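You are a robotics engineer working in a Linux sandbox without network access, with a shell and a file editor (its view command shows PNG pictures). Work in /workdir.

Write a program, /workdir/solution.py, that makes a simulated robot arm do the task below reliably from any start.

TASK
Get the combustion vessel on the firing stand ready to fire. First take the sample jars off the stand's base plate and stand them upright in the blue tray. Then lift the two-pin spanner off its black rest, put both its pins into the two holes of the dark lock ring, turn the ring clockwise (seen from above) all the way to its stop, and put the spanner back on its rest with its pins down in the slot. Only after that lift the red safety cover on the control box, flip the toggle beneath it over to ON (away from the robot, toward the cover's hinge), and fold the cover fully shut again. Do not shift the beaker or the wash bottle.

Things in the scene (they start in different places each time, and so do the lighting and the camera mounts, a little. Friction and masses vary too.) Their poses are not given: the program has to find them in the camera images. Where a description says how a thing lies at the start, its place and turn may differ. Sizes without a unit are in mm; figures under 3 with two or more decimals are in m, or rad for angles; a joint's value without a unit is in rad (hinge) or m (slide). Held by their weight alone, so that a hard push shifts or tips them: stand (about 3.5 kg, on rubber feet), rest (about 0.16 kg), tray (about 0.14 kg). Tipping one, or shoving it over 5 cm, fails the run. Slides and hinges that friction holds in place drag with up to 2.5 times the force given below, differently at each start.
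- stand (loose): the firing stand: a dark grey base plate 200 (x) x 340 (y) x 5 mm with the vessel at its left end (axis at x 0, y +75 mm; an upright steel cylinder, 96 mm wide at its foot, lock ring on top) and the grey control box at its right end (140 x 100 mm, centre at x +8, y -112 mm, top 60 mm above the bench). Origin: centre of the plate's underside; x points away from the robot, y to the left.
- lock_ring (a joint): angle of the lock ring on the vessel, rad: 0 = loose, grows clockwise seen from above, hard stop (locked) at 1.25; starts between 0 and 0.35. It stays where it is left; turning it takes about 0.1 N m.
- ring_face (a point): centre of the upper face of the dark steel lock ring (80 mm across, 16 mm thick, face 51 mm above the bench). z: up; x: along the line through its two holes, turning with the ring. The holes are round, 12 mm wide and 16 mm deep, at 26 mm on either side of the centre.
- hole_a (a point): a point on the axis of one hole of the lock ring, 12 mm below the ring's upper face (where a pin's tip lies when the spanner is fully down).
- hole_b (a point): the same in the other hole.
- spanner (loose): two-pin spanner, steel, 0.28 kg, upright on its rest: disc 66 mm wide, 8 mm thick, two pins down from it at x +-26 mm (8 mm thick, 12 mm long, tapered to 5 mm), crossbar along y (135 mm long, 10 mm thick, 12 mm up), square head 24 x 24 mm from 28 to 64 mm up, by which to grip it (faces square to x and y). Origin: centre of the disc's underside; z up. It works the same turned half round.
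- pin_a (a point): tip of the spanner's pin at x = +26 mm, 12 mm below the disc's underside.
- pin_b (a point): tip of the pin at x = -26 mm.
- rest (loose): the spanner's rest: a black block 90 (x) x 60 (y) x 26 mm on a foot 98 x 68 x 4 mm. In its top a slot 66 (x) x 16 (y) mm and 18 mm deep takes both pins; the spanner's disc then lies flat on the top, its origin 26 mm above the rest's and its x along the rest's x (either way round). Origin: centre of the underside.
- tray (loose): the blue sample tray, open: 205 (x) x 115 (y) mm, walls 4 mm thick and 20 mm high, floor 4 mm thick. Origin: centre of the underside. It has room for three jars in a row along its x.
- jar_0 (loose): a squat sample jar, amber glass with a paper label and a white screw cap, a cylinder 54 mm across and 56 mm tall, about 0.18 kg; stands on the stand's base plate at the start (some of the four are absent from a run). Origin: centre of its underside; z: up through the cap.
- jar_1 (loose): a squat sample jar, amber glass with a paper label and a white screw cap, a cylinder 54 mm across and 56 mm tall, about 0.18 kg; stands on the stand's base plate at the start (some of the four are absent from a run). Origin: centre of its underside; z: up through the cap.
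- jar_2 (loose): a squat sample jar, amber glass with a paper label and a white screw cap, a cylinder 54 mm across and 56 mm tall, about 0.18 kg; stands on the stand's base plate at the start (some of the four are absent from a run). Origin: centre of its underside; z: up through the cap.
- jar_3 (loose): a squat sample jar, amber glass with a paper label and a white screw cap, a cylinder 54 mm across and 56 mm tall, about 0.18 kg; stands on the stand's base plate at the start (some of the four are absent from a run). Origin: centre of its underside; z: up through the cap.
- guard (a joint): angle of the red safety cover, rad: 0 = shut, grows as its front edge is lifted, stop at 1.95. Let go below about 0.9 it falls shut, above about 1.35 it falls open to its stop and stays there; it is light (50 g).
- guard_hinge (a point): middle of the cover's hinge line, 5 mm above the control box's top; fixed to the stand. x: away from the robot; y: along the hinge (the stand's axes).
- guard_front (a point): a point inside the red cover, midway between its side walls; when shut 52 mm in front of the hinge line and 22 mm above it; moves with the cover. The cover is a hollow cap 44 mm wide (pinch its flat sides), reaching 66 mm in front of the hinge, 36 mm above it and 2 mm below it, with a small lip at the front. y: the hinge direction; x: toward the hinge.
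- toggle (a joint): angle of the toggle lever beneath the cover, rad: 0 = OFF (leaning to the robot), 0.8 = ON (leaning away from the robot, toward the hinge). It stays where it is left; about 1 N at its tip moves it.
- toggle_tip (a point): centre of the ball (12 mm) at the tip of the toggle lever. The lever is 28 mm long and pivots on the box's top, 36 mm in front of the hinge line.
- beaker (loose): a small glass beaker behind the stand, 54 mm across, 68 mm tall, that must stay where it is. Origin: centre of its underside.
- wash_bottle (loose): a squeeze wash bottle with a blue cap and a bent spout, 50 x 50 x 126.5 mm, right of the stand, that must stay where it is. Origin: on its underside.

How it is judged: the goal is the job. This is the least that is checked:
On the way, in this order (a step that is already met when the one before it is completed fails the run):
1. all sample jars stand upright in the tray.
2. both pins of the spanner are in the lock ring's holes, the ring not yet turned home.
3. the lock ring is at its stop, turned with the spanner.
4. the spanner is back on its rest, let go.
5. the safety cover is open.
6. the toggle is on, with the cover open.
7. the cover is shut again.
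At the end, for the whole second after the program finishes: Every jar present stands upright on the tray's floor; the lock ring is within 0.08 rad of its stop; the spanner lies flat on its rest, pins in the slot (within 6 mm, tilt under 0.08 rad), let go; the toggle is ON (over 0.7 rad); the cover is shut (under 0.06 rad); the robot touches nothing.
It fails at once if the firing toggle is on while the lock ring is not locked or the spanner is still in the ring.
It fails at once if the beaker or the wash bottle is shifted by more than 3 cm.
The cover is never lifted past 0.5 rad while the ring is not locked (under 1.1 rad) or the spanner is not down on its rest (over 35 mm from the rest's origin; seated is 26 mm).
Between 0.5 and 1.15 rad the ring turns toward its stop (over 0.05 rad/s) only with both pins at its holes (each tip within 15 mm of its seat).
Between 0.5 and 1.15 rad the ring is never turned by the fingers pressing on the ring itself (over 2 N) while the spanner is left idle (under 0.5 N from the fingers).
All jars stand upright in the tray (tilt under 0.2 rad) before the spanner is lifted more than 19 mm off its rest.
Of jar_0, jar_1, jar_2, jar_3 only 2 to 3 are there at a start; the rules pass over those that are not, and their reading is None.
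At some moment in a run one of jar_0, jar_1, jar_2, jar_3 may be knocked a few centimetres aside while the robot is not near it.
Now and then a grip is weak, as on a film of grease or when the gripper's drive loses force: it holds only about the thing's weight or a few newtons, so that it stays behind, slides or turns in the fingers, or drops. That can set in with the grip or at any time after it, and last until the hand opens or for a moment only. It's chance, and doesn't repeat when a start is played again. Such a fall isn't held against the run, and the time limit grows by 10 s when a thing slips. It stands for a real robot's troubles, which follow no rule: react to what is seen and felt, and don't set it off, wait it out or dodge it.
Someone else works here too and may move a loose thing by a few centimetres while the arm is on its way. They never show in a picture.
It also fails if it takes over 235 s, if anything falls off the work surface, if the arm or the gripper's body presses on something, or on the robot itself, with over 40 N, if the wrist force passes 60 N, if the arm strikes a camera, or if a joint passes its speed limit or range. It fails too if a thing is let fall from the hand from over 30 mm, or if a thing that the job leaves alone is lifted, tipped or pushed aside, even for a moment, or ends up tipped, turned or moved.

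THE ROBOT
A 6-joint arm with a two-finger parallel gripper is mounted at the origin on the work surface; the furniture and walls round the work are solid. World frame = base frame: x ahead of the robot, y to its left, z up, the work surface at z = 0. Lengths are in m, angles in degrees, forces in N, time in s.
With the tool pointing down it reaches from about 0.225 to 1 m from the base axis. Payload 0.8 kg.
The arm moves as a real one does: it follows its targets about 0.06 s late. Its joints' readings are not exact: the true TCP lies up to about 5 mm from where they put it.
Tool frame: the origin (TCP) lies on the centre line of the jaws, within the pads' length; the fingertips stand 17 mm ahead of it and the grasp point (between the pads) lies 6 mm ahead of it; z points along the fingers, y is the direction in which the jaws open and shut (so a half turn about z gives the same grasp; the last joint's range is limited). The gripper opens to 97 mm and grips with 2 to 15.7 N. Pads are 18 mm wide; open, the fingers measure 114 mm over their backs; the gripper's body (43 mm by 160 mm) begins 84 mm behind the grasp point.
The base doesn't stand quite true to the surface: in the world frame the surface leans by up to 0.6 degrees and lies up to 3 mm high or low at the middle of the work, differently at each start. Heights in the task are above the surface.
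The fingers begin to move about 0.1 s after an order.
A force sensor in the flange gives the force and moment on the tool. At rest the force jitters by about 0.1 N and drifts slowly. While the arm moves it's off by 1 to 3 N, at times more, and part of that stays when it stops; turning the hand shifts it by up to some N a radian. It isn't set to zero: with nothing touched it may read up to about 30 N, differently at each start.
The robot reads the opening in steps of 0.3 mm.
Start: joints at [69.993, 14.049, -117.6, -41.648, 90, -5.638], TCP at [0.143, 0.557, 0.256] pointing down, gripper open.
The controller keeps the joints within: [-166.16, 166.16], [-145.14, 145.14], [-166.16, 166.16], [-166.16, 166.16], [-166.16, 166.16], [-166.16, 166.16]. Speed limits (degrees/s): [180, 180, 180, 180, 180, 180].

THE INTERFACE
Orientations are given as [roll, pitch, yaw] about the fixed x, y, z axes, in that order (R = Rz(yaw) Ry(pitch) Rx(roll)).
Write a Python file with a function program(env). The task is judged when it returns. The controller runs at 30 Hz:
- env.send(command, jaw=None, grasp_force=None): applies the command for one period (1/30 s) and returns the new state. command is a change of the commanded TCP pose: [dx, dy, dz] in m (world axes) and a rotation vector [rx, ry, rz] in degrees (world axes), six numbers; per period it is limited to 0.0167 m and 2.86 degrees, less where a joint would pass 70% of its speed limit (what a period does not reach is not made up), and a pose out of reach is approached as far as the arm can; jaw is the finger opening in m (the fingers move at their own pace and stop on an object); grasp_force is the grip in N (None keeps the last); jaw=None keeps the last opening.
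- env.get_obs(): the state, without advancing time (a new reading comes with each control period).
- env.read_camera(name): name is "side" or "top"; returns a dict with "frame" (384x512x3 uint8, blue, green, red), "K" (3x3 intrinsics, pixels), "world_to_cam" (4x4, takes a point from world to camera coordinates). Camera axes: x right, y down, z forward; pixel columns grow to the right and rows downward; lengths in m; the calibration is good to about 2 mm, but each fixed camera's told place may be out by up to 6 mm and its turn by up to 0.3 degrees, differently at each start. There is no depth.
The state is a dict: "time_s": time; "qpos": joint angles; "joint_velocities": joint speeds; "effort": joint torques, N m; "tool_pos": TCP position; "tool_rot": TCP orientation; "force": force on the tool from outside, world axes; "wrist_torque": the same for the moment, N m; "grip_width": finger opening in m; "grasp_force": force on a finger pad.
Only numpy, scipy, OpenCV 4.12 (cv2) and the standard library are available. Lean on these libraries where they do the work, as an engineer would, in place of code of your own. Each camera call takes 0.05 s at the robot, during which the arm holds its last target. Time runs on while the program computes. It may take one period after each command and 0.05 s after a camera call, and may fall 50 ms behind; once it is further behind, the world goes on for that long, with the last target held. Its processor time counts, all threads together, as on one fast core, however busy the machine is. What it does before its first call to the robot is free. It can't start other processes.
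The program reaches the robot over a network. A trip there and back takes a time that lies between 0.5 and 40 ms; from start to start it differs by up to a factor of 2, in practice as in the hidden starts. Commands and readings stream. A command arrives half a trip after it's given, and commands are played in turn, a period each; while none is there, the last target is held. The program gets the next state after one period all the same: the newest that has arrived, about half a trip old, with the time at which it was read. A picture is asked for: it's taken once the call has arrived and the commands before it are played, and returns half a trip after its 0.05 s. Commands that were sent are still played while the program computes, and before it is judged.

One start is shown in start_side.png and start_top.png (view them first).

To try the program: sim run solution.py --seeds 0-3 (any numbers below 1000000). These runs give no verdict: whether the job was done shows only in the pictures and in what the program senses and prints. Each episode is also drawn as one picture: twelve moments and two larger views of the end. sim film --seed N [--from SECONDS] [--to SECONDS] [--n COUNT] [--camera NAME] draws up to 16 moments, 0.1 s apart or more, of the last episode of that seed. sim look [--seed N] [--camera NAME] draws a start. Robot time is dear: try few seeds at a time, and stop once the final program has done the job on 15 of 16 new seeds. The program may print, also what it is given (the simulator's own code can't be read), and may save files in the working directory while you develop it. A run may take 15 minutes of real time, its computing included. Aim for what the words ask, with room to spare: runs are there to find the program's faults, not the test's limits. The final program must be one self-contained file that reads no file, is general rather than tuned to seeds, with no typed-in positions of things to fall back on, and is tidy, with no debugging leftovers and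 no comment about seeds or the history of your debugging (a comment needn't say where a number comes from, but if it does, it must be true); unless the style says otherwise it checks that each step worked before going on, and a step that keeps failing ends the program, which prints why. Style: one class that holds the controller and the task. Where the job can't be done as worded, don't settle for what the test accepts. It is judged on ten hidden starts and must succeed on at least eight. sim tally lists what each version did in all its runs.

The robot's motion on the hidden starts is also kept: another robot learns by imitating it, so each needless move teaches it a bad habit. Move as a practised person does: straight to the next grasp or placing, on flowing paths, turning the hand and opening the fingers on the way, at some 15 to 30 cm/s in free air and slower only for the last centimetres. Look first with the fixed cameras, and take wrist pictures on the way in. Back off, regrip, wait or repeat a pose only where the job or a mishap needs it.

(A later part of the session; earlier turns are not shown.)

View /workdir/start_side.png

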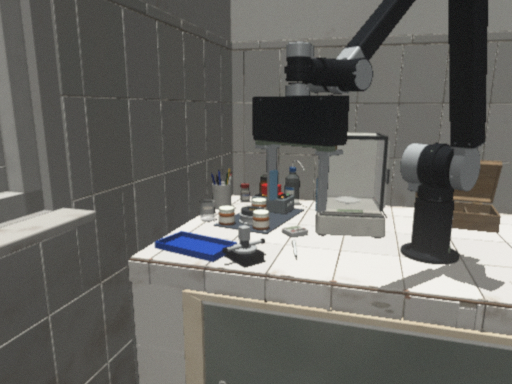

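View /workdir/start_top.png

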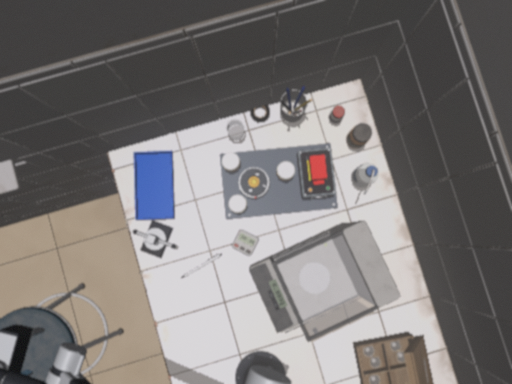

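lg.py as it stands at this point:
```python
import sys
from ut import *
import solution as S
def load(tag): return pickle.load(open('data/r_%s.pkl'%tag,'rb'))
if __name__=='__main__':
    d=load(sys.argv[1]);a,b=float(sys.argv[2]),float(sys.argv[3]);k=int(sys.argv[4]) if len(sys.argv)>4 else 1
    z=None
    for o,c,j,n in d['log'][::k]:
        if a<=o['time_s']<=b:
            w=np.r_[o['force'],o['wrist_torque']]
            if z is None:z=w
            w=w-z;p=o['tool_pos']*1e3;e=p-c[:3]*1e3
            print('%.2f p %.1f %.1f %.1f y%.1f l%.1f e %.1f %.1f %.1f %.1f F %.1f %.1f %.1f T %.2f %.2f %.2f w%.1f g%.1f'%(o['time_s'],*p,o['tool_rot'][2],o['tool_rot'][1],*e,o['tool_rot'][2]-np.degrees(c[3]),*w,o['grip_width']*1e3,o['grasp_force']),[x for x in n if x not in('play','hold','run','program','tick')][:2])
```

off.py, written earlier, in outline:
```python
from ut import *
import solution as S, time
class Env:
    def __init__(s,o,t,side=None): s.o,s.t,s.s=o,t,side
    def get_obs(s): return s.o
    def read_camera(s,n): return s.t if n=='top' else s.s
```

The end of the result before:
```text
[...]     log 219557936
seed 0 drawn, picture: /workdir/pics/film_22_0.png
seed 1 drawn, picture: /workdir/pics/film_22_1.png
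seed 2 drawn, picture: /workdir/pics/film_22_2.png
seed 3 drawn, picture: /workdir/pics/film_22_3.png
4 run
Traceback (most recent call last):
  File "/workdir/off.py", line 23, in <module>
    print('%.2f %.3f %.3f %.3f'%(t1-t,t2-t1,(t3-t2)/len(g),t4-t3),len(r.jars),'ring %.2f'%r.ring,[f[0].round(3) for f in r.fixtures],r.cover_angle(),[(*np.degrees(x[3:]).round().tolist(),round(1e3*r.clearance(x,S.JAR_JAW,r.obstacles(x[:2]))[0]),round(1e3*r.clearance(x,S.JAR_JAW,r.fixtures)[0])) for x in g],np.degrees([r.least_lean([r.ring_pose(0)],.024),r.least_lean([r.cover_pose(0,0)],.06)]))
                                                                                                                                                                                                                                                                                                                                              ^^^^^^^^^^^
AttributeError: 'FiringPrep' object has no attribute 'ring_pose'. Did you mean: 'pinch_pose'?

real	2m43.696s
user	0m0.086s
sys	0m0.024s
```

```bash
cd /workdir; python3 lg.py 219557936 22 34 2 | grep -E "turn_ring|touch_down"| head -50
cat > rep.py <<'E'
from lg import *
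from off import Env
def events(d):
    ev=[];last=None
    for i,(o,c,j,n) in enumerate(d['log']):
        n=[x for x in n if x not in('play','hold','run','program','tick')][:2]
        if n!=last: ev.append((n,i));last=n
    return ev
for tag in sys.argv[1:]:
    d=load(tag);r=S.FiringPrep(Env(d['log'][0][0],None));r.sightings=d['sight'];ev=events(d);print(tag)
    print('  sight',' '.join('(%.2f %.2f %.2f: %.1f %.1f)'%(*s[0],*s[1]*1e3) for s in d['sight'] if s[2]<.0012))
    P=[p for p in d['pics'] if 'jars' in p]
    for k,(n,i) in enumerate(ev):
        o=d['log'][i][0];r.obs=o;h=r.for_camera(r.hand());t=o['time_s']
        if n[:2]==['close_on','pick_jar']:
            r.obs=d['log'][ev[k+1][1]][0];h=r.for_camera(r.hand())
            J=np.array([p for p in P if p['obs']['time_s']<t][-1]['jars'])-h[:2];J=J[np.argmin(np.linalg.norm(J,axis=1))];print('  pick %.1f yaw %.0f lean %.0f'%(t,*np.degrees(h[3:])),(J@S.turn(h[3])*1e3).round(1),'z%.1f'%(h[2]*1e3-47),end='')
        if n[:2]==['release','place_jar']:
            Q=[p for p in P if p['obs']['time_s']>t+1.5][1];J=np.array(Q['jars'])-h[:2];J=J[np.argmin(np.linalg.norm(J,axis=1))];print('  place yaw %.0f'%np.degrees(h[3]),(J@S.turn(h[3])*1e3).round(1),'z%.1f'%(h[2]*1e3-46),'tray shift',((Q['tray']-[p for p in P if p['obs']['time_s']<t][-1]['tray'])*1e3).round(1))
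        if n[:1]==['close_on'] and n[1] in('swing_cover','push_toggle','pick_spanner'):
            o2=d['log'][ev[k+1][1]][0];y=S.turn(h[3])[:,1];print('  ',n[1],'lean %.0f'%np.degrees(h[4]),'dy %.1f F %.1f w %.1f'%((o2['tool_pos']-d['log'][i+4][0]['tool_pos'])[:2]@y*1e3,(o2['force']-o['force'])[:2]@y,o2['grip_width']*1e3))
    c=np.array([np.r_[o['tool_pos'],np.radians(o['tool_rot'][[2,1]])] for o,*_ in d['log']]);r.stand=P[0]['stand']
    cc=np.array([r.for_camera(x) for x in c]);print('  fixtures',[round(r.clearance(cc,.06,[f]).min()*1e3) for f in d['fix']])
E
python3 rep.py 219557297 219556909 219557541 219557936
cat > a8.py <<'E'
from lg import *
L=[]
for tag in sys.argv[1:]:
    d=load(tag);P=[p for p in d['pics'] if 'stand' in p and any(n in d['log'][max(p['i']-1,0)][3] for n in('swing_cover','push_toggle'))]
    for p in P[1:2]+P[-1:]:
        s=p['stand'];L.append(cross(rect(p['cam'],np.r_[S.to_world(s,(.014,-.112)),.086],s[2],.06,.06,.00025)))
cv2.imwrite('t.png',grid(L,4))
E
python3 a8.py 219557297 219556909 219557541 219557936
```

View /workdir/t.png

```text
25.83 p 586.1 39.4 132.4 y78.0 l-0.2 e 1.0 0.6 1.4 -0.0 F -0.4 0.3 -1.6 T -0.07 -0.02 -0.05 w24.2 g15.5 ['touch_down', 'seat_spanner']
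25.90 p 586.2 38.9 132.5 y78.0 l-0.2 e 0.9 0.7 3.9 0.0 F -0.6 0.6 -1.7 T 0.00 0.01 -0.03 w24.2 g15.5 ['touch_down', 'seat_spanner']
25.97 p 586.8 38.9 132.7 y78.0 l-0.3 e 1.5 0.7 10.0 0.0 F -0.1 1.0 -1.8 T 0.03 0.00 -0.04 w24.2 g15.5 ['touch_down', 'seat_spanner']
26.03 p 587.6 38.8 129.1 y78.0 l-0.3 e 2.3 0.6 12.3 0.0 F -0.7 0.4 -0.9 T 0.01 -0.03 -0.04 w24.2 g15.5 ['touch_down', 'seat_spanner']
26.10 p 586.7 38.8 121.9 y78.0 l-0.2 e 1.4 0.5 8.3 0.0 F -0.4 2.1 -2.9 T 0.01 -0.01 -0.04 w24.2 g15.5 ['touch_down', 'seat_spanner']
26.17 p 585.4 38.7 115.9 y78.0 l-0.2 e 0.1 0.5 4.2 0.0 F 0.1 0.8 -1.7 T 0.01 0.02 -0.04 w24.2 g15.5 ['touch_down', 'seat_spanner']
26.23 p 585.1 38.7 112.9 y78.0 l-0.1 e -0.2 0.5 2.8 0.0 F -0.9 1.0 -1.7 T 0.02 0.01 -0.05 w24.2 g15.5 ['touch_down', 'seat_spanner']
26.30 p 585.5 38.7 111.4 y78.0 l-0.1 e 0.2 0.5 2.9 0.0 F -0.5 0.7 -1.7 T 0.01 0.00 -0.04 w24.2 g15.5 ['touch_down', 'seat_spanner']
26.37 p 585.8 38.7 109.9 y78.0 l-0.1 e 0.5 0.5 3.1 0.0 F -0.5 0.3 -1.6 T 0.01 -0.01 -0.05 w24.2 g15.5 ['touch_down', 'seat_spanner']
26.43 p 586.0 38.6 108.3 y78.0 l-0.1 e 0.8 0.4 3.1 0.0 F -0.1 0.5 -1.0 T 0.01 -0.04 -0.04 w24.2 g15.5 ['touch_down', 'seat_spanner']
26.50 p 585.7 38.6 106.3 y78.0 l-0.1 e 0.4 0.4 2.8 0.0 F -1.1 0.8 -1.5 T -0.05 0.02 -0.05 w24.2 g15.5 ['touch_down', 'seat_spanner']
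26.57 p 585.5 38.4 104.5 y78.0 l-0.1 e 0.2 0.2 2.5 0.0 F -1.3 -0.6 -0.6 T -0.22 0.04 -0.07 w24.2 g15.5 ['touch_down', 'seat_spanner']
26.63 p 585.4 38.3 102.7 y78.0 l-0.0 e 0.2 0.1 2.4 0.0 F -0.9 -0.9 -1.4 T -0.34 0.06 -0.08 w24.2 g15.5 ['touch_down', 'seat_spanner']
26.70 p 585.4 38.3 100.9 y78.0 l-0.0 e 0.1 0.1 2.3 0.0 F -1.3 -1.2 -0.9 T -0.42 0.08 -0.08 w24.2 g15.5 ['touch_down', 'seat_spanner']
26.77 p 585.4 38.3 99.2 y78.0 l-0.0 e 0.1 0.0 2.2 0.0 F -1.0 -1.7 -1.2 T -0.47 0.09 -0.09 w24.2 g15.5 ['touch_down', 'seat_spanner']
26.83 p 585.4 38.3 97.6 y78.0 l-0.0 e 0.1 0.1 2.2 0.0 F -1.0 -1.4 -0.7 T -0.49 0.10 -0.09 w24.2 g15.5 ['touch_down', 'seat_spanner']
26.90 p 586.0 38.0 96.8 y78.0 l0.0 e 0.5 -0.1 -0.4 0.0 F -4.7 -4.0 10.9 T -0.70 0.92 -0.14 w23.9 g15.4 ['turn_ring', 'use_spanner']
26.97 p 586.1 38.0 96.9 y77.9 l0.0 e 0.6 -0.0 -1.8 0.3 F -3.5 -3.7 10.3 T -0.67 0.65 -0.09 w23.9 g15.5 ['turn_ring', 'use_spanner']
27.03 p 585.9 38.0 96.9 y77.5 l0.0 e 0.4 -0.0 -2.1 0.9 F 0.3 -3.6 7.3 T -0.63 -0.11 -0.01 w23.9 g15.5 ['turn_ring', 'use_spanner']
27.10 p 585.8 38.0 96.9 y76.4 l0.0 e 0.3 -0.0 -2.1 1.8 F -0.4 -3.4 8.3 T -0.61 0.05 0.10 w23.9 g15.6 ['turn_ring', 'use_spanner']
27.17 p 585.8 38.1 96.9 y74.3 l0.0 e 0.3 0.1 -2.1 2.5 F -1.4 -3.4 9.1 T -0.52 0.12 0.10 w23.9 g15.6 ['turn_ring', 'use_spanner']
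27.23 p 585.7 38.1 96.9 y71.6 l-0.0 e 0.2 0.1 -2.1 2.7 F -1.6 -2.2 9.2 T -0.40 0.21 0.10 w23.9 g15.6 ['turn_ring', 'use_spanner']
27.30 p 585.7 38.2 96.8 y68.7 l-0.0 e 0.2 0.1 -2.1 2.8 F -2.6 -1.4 9.4 T -0.29 0.32 0.09 w23.9 g15.6 ['turn_ring', 'use_spanner']
27.37 p 585.7 38.2 96.8 y65.6 l-0.0 e 0.2 0.2 -2.1 2.8 F -2.0 -1.7 11.0 T -0.18 0.41 0.11 w23.9 g15.6 ['turn_ring', 'use_spanner']
27.43 p 585.6 38.1 96.8 y62.6 l-0.0 e 0.1 0.1 -2.2 2.8 F -2.0 -2.4 5.8 T -0.45 0.20 0.11 w23.9 g15.7 ['turn_ring', 'use_spanner']
27.50 p 585.5 38.1 96.7 y59.6 l-0.0 e 0.0 0.1 -2.3 2.8 F -1.7 -2.1 5.1 T -0.45 0.13 0.11 w23.9 g15.7 ['turn_ring', 'use_spanner']
27.57 p 585.5 38.2 96.6 y56.6 l-0.0 e -0.0 0.2 -2.3 2.8 F -1.7 -1.7 4.9 T -0.34 0.21 0.10 w23.9 g15.7 ['turn_ring', 'use_spanner']
27.63 p 585.5 38.2 96.6 y53.5 l-0.0 e -0.0 0.2 -2.3 2.8 F -1.8 -1.6 5.7 T -0.27 0.30 0.10 w23.9 g15.7 ['turn_ring', 'use_spanner']
27.70 p 585.5 38.3 96.6 y50.5 l-0.0 e -0.0 0.2 -2.3 2.8 F -2.6 -2.4 6.7 T -0.20 0.37 0.11 w23.9 g15.7 ['turn_ring', 'use_spanner']
27.77 p 585.4 38.3 96.6 y47.5 l-0.0 e -0.1 0.2 -2.4 2.8 F -3.8 -1.9 6.5 T -0.16 0.43 0.11 w23.9 g15.7 ['turn_ring', 'use_spanner']
27.83 p 585.4 38.3 96.6 y44.4 l-0.0 e -0.1 0.3 -2.4 2.8 F -2.9 -0.8 6.2 T -0.12 0.46 0.11 w23.9 g15.7 ['turn_ring', 'use_spanner']
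27.90 p 585.4 38.3 96.6 y41.4 l-0.0 e -0.1 0.2 -2.4 2.8 F -2.8 0.3 5.3 T -0.09 0.50 0.11 w23.9 g15.7 ['turn_ring', 'use_spanner']
27.97 p 585.4 38.3 96.6 y38.4 l-0.0 e -0.1 0.3 -2.4 2.8 F -2.5 -1.0 5.8 T -0.06 0.54 0.12 w23.9 g15.7 ['turn_ring', 'use_spanner']
28.03 p 585.4 38.3 96.6 y35.3 l-0.0 e -0.1 0.3 -2.4 2.8 F -3.8 -0.2 5.2 T -0.03 0.56 0.13 w23.9 g15.7 ['turn_ring', 'use_spanner']
28.10 p 585.4 38.3 96.5 y32.3 l-0.0 e -0.1 0.3 -2.4 2.8 F -3.3 -0.7 5.3 T 0.02 0.60 0.13 w23.9 g15.7 ['turn_ring', 'use_spanner']
28.17 p 585.3 38.4 96.5 y29.3 l-0.0 e -0.2 0.3 -2.4 2.8 F -2.9 -0.7 5.2 T 0.04 0.62 0.13 w23.9 g15.7 ['turn_ring', 'use_spanner']
28.23 p 585.3 38.4 96.5 y26.3 l-0.0 e -0.2 0.4 -2.4 2.8 F -3.5 -1.2 4.5 T 0.07 0.63 0.13 w23.9 g15.7 ['turn_ring', 'use_spanner']
28.30 p 585.3 38.5 96.5 y23.2 l-0.0 e -0.2 0.4 -2.4 2.8 F -4.4 -0.3 5.5 T 0.12 0.64 0.13 w23.9 g15.7 ['turn_ring', 'use_spanner']
28.37 p 585.3 38.5 96.5 y20.3 l-0.0 e -0.2 0.4 -2.4 2.6 F -4.4 0.2 6.1 T 0.17 0.67 0.12 w23.9 g15.7 ['turn_ring', 'use_spanner']
28.43 p 585.3 38.5 96.5 y17.7 l-0.0 e -0.2 0.5 -2.4 2.0 F -3.3 0.2 5.6 T 0.22 0.66 0.14 w23.9 g15.7 ['turn_ring', 'use_spanner']
28.50 p 585.3 38.6 96.5 y15.7 l-0.0 e -0.2 0.5 -2.4 1.4 F -3.5 0.4 5.2 T 0.22 0.63 0.13 w23.9 g15.7 ['turn_ring', 'use_spanner']
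28.57 p 585.3 38.6 96.5 y14.4 l-0.0 e -0.2 0.6 -2.4 1.1 F -3.3 0.2 4.8 T 0.27 0.60 0.13 w23.9 g15.7 ['turn_ring', 'use_spanner']
28.63 p 585.3 38.6 96.5 y13.3 l-0.0 e -0.2 0.6 -2.4 1.2 F -3.7 0.2 4.4 T 0.30 0.60 0.13 w23.9 g15.7 ['turn_ring', 'use_spanner']
28.70 p 585.3 38.6 96.5 y12.0 l-0.0 e -0.2 0.6 -2.4 1.3 F -3.5 0.9 4.6 T 0.32 0.59 0.14 w23.9 g15.7 ['turn_ring', 'use_spanner']
28.77 p 585.3 38.6 96.5 y10.7 l-0.0 e -0.2 0.6 -2.4 1.3 F -3.3 0.4 5.4 T 0.32 0.60 0.14 w23.9 g15.7 ['turn_ring', 'use_spanner']
28.83 p 585.3 38.6 96.5 y9.4 l-0.0 e -0.2 0.6 -2.4 1.3 F -3.8 0.5 4.4 T 0.33 0.60 0.14 w23.9 g15.7 ['turn_ring', 'use_spanner']
28.90 p 585.3 38.6 96.5 y8.1 l-0.0 e -0.2 0.6 -2.4 1.3 F -4.2 0.3 5.6 T 0.24 0.78 0.18 w23.9 g15.7 ['turn_ring', 'use_spanner']
28.97 p 585.2 38.6 96.4 y6.7 l0.0 e -0.3 0.5 -2.5 1.3 F -4.9 -0.6 5.1 T 0.21 0.87 0.20 w23.9 g15.7 ['turn_ring', 'use_spanner']
29.03 p 585.2 38.6 96.4 y5.5 l0.0 e -0.3 0.5 -2.6 1.3 F -2.0 -0.7 2.2 T 0.19 0.30 0.28 w24.2 g15.8 ['turn_ring', 'use_spanner']
29.10 p 585.2 38.6 96.4 y4.2 l0.0 e -0.3 0.5 -2.6 1.4 F -0.2 -0.3 1.2 T 0.18 0.02 0.34 w24.6 g15.9 ['turn_ring', 'use_spanner']
219557297
  sight (0.55 0.05 0.19: 5.2 -2.8) (0.65 0.05 0.20: 4.5 -3.3) (0.63 -0.09 0.19: 3.0 -3.6) (0.63 -0.19 0.23: 4.8 -4.2) (0.73 -0.20 0.25: 5.3 -4.8)
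  pick 3.7 yaw -10 lean 12 [-0.2 -0.3] z-0.5  place yaw -10 [-0.7 -1.6] z0.1 tray shift [ 0.1 -0.1  4.2]
  pick 9.3 yaw -0 lean 0 [0.6 0.1] z-1.0  place yaw -0 [ 1.4 -1.7] z-0.8 tray shift [ 0.2 -0.3 -4. ]
  pick 16.0 yaw -40 lean 0 [ 0.8 -0.2] z-1.0  place yaw -40 [-0.6 -1.9] z0.6 tray shift [  0.6   0.2 -12.8]
   pick_spanner lean 4 dy -0.0 F -0.3 w 24.2
   swing_cover lean 24 dy -1.7 F -4.6 w 44.3
   push_toggle lean 24 dy -2.6 F -3.3 w 11.1
   swing_cover lean 23 dy -0.6 F -4.7 w 44.3
  fixtures [65, 7]
219556909
  sight (0.37 0.29 0.22: -3.1 6.4) (0.61 -0.14 0.22: -2.1 3.1) (0.62 -0.14 0.22: -2.1 3.4) (0.70 -0.15 0.25: -1.9 2.5)
  pick 3.8 yaw 90 lean -0 [-5.9 -2.5] z-0.7  place yaw 90 [-6.8  0.6] z-1.7 tray shift [ 0.1  0.3 -1. ]
  pick 9.0 yaw 70 lean 12 [-0.3  1.6] z-0.9  place yaw 70 [-2.5 -0.1] z-1.1 tray shift [ 0.1 -0.1  1.9]
   pick_spanner lean -0 dy 0.2 F -0.3 w 23.9
   swing_cover lean 28 dy 1.1 F 4.2 w 44.3
   push_toggle lean 28 dy -0.1 F 2.0 w 11.1
   swing_cover lean 27 dy 1.2 F -0.1 w 43.9
  fixtures [60, 16]
219557541
  sight (0.52 0.11 0.20: 5.3 -0.3) (0.65 0.00 0.20: 5.3 -2.1) (0.38 0.29 0.22: 5.6 1.9) (0.63 -0.13 0.24: 5.6 -2.6) (0.72 -0.12 0.26: 6.4 -3.0)
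  pick 3.8 yaw -0 lean -0 [-1.3  0.2] z-0.3  place yaw 0 [-1.1 -1.6] z0.9 tray shift [ 0.1 -0.1 -1. ]
  pick 8.7 yaw -10 lean 0 [-0.9  0.7] z-1.0  place yaw -10 [ 2.  -2.3] z0.1 tray shift [ 0.6 -0.1  3. ]
  pick 14.6 yaw 60 lean 20 [-0.6 -0.3] z-0.8  place yaw 0 [-0.4 -1.8] z1.5 tray shift [ -0.   -0.5 -11.3]
   pick_spanner lean -0 dy 0.3 F -0.3 w 23.9
   swing_cover lean 12 dy -1.0 F -2.6 w 44.3
   push_toggle lean 12 dy -2.2 F -2.9 w 11.1
   swing_cover lean 11 dy -0.8 F -5.2 w 44.3
  fixtures [12, 17]
219557936
  sight (0.61 -0.12 0.18: 2.3 -10.1) (0.63 -0.03 0.20: 0.2 -8.1) (0.59 0.04 0.25: 0.5 -7.3) (0.64 -0.14 0.24: 1.1 -8.3) (0.72 -0.12 0.27: 1.7 -8.8) (0.73 -0.12 0.26: 1.6 -8.3)
  pick 3.9 yaw 70 lean -0 [0.3 0.7] z-1.0  place yaw 70 [-0.4 -0.4] z-4.2 tray shift [ 0.2  1.4 12. ]
  pick 10.3 yaw -40 lean 28 [-1.6  1.1] z-0.8  place yaw -40 [ 2.2 -3.3] z-1.0 tray shift [-0.1  0.1  1.6]
  pick 16.6 yaw -40 lean -0 [1.5 0. ] z-1.0  place yaw -20 [-0.6 -2.1] z-5.0 tray shift [ 0.  -0.   3.3]
   pick_spanner lean -0 dy -0.0 F -0.0 w 24.2
   pick_spanner lean 0 dy 0.1 F -0.1 w 23.9
   swing_cover lean 8 dy -1.8 F -8.2 w 45.0
   push_toggle lean 8 dy -2.3 F -4.9 w 11.1
   swing_cover lean 7 dy -0.0 F 0.3 w 44.3
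  fixtures [56, 12]
```

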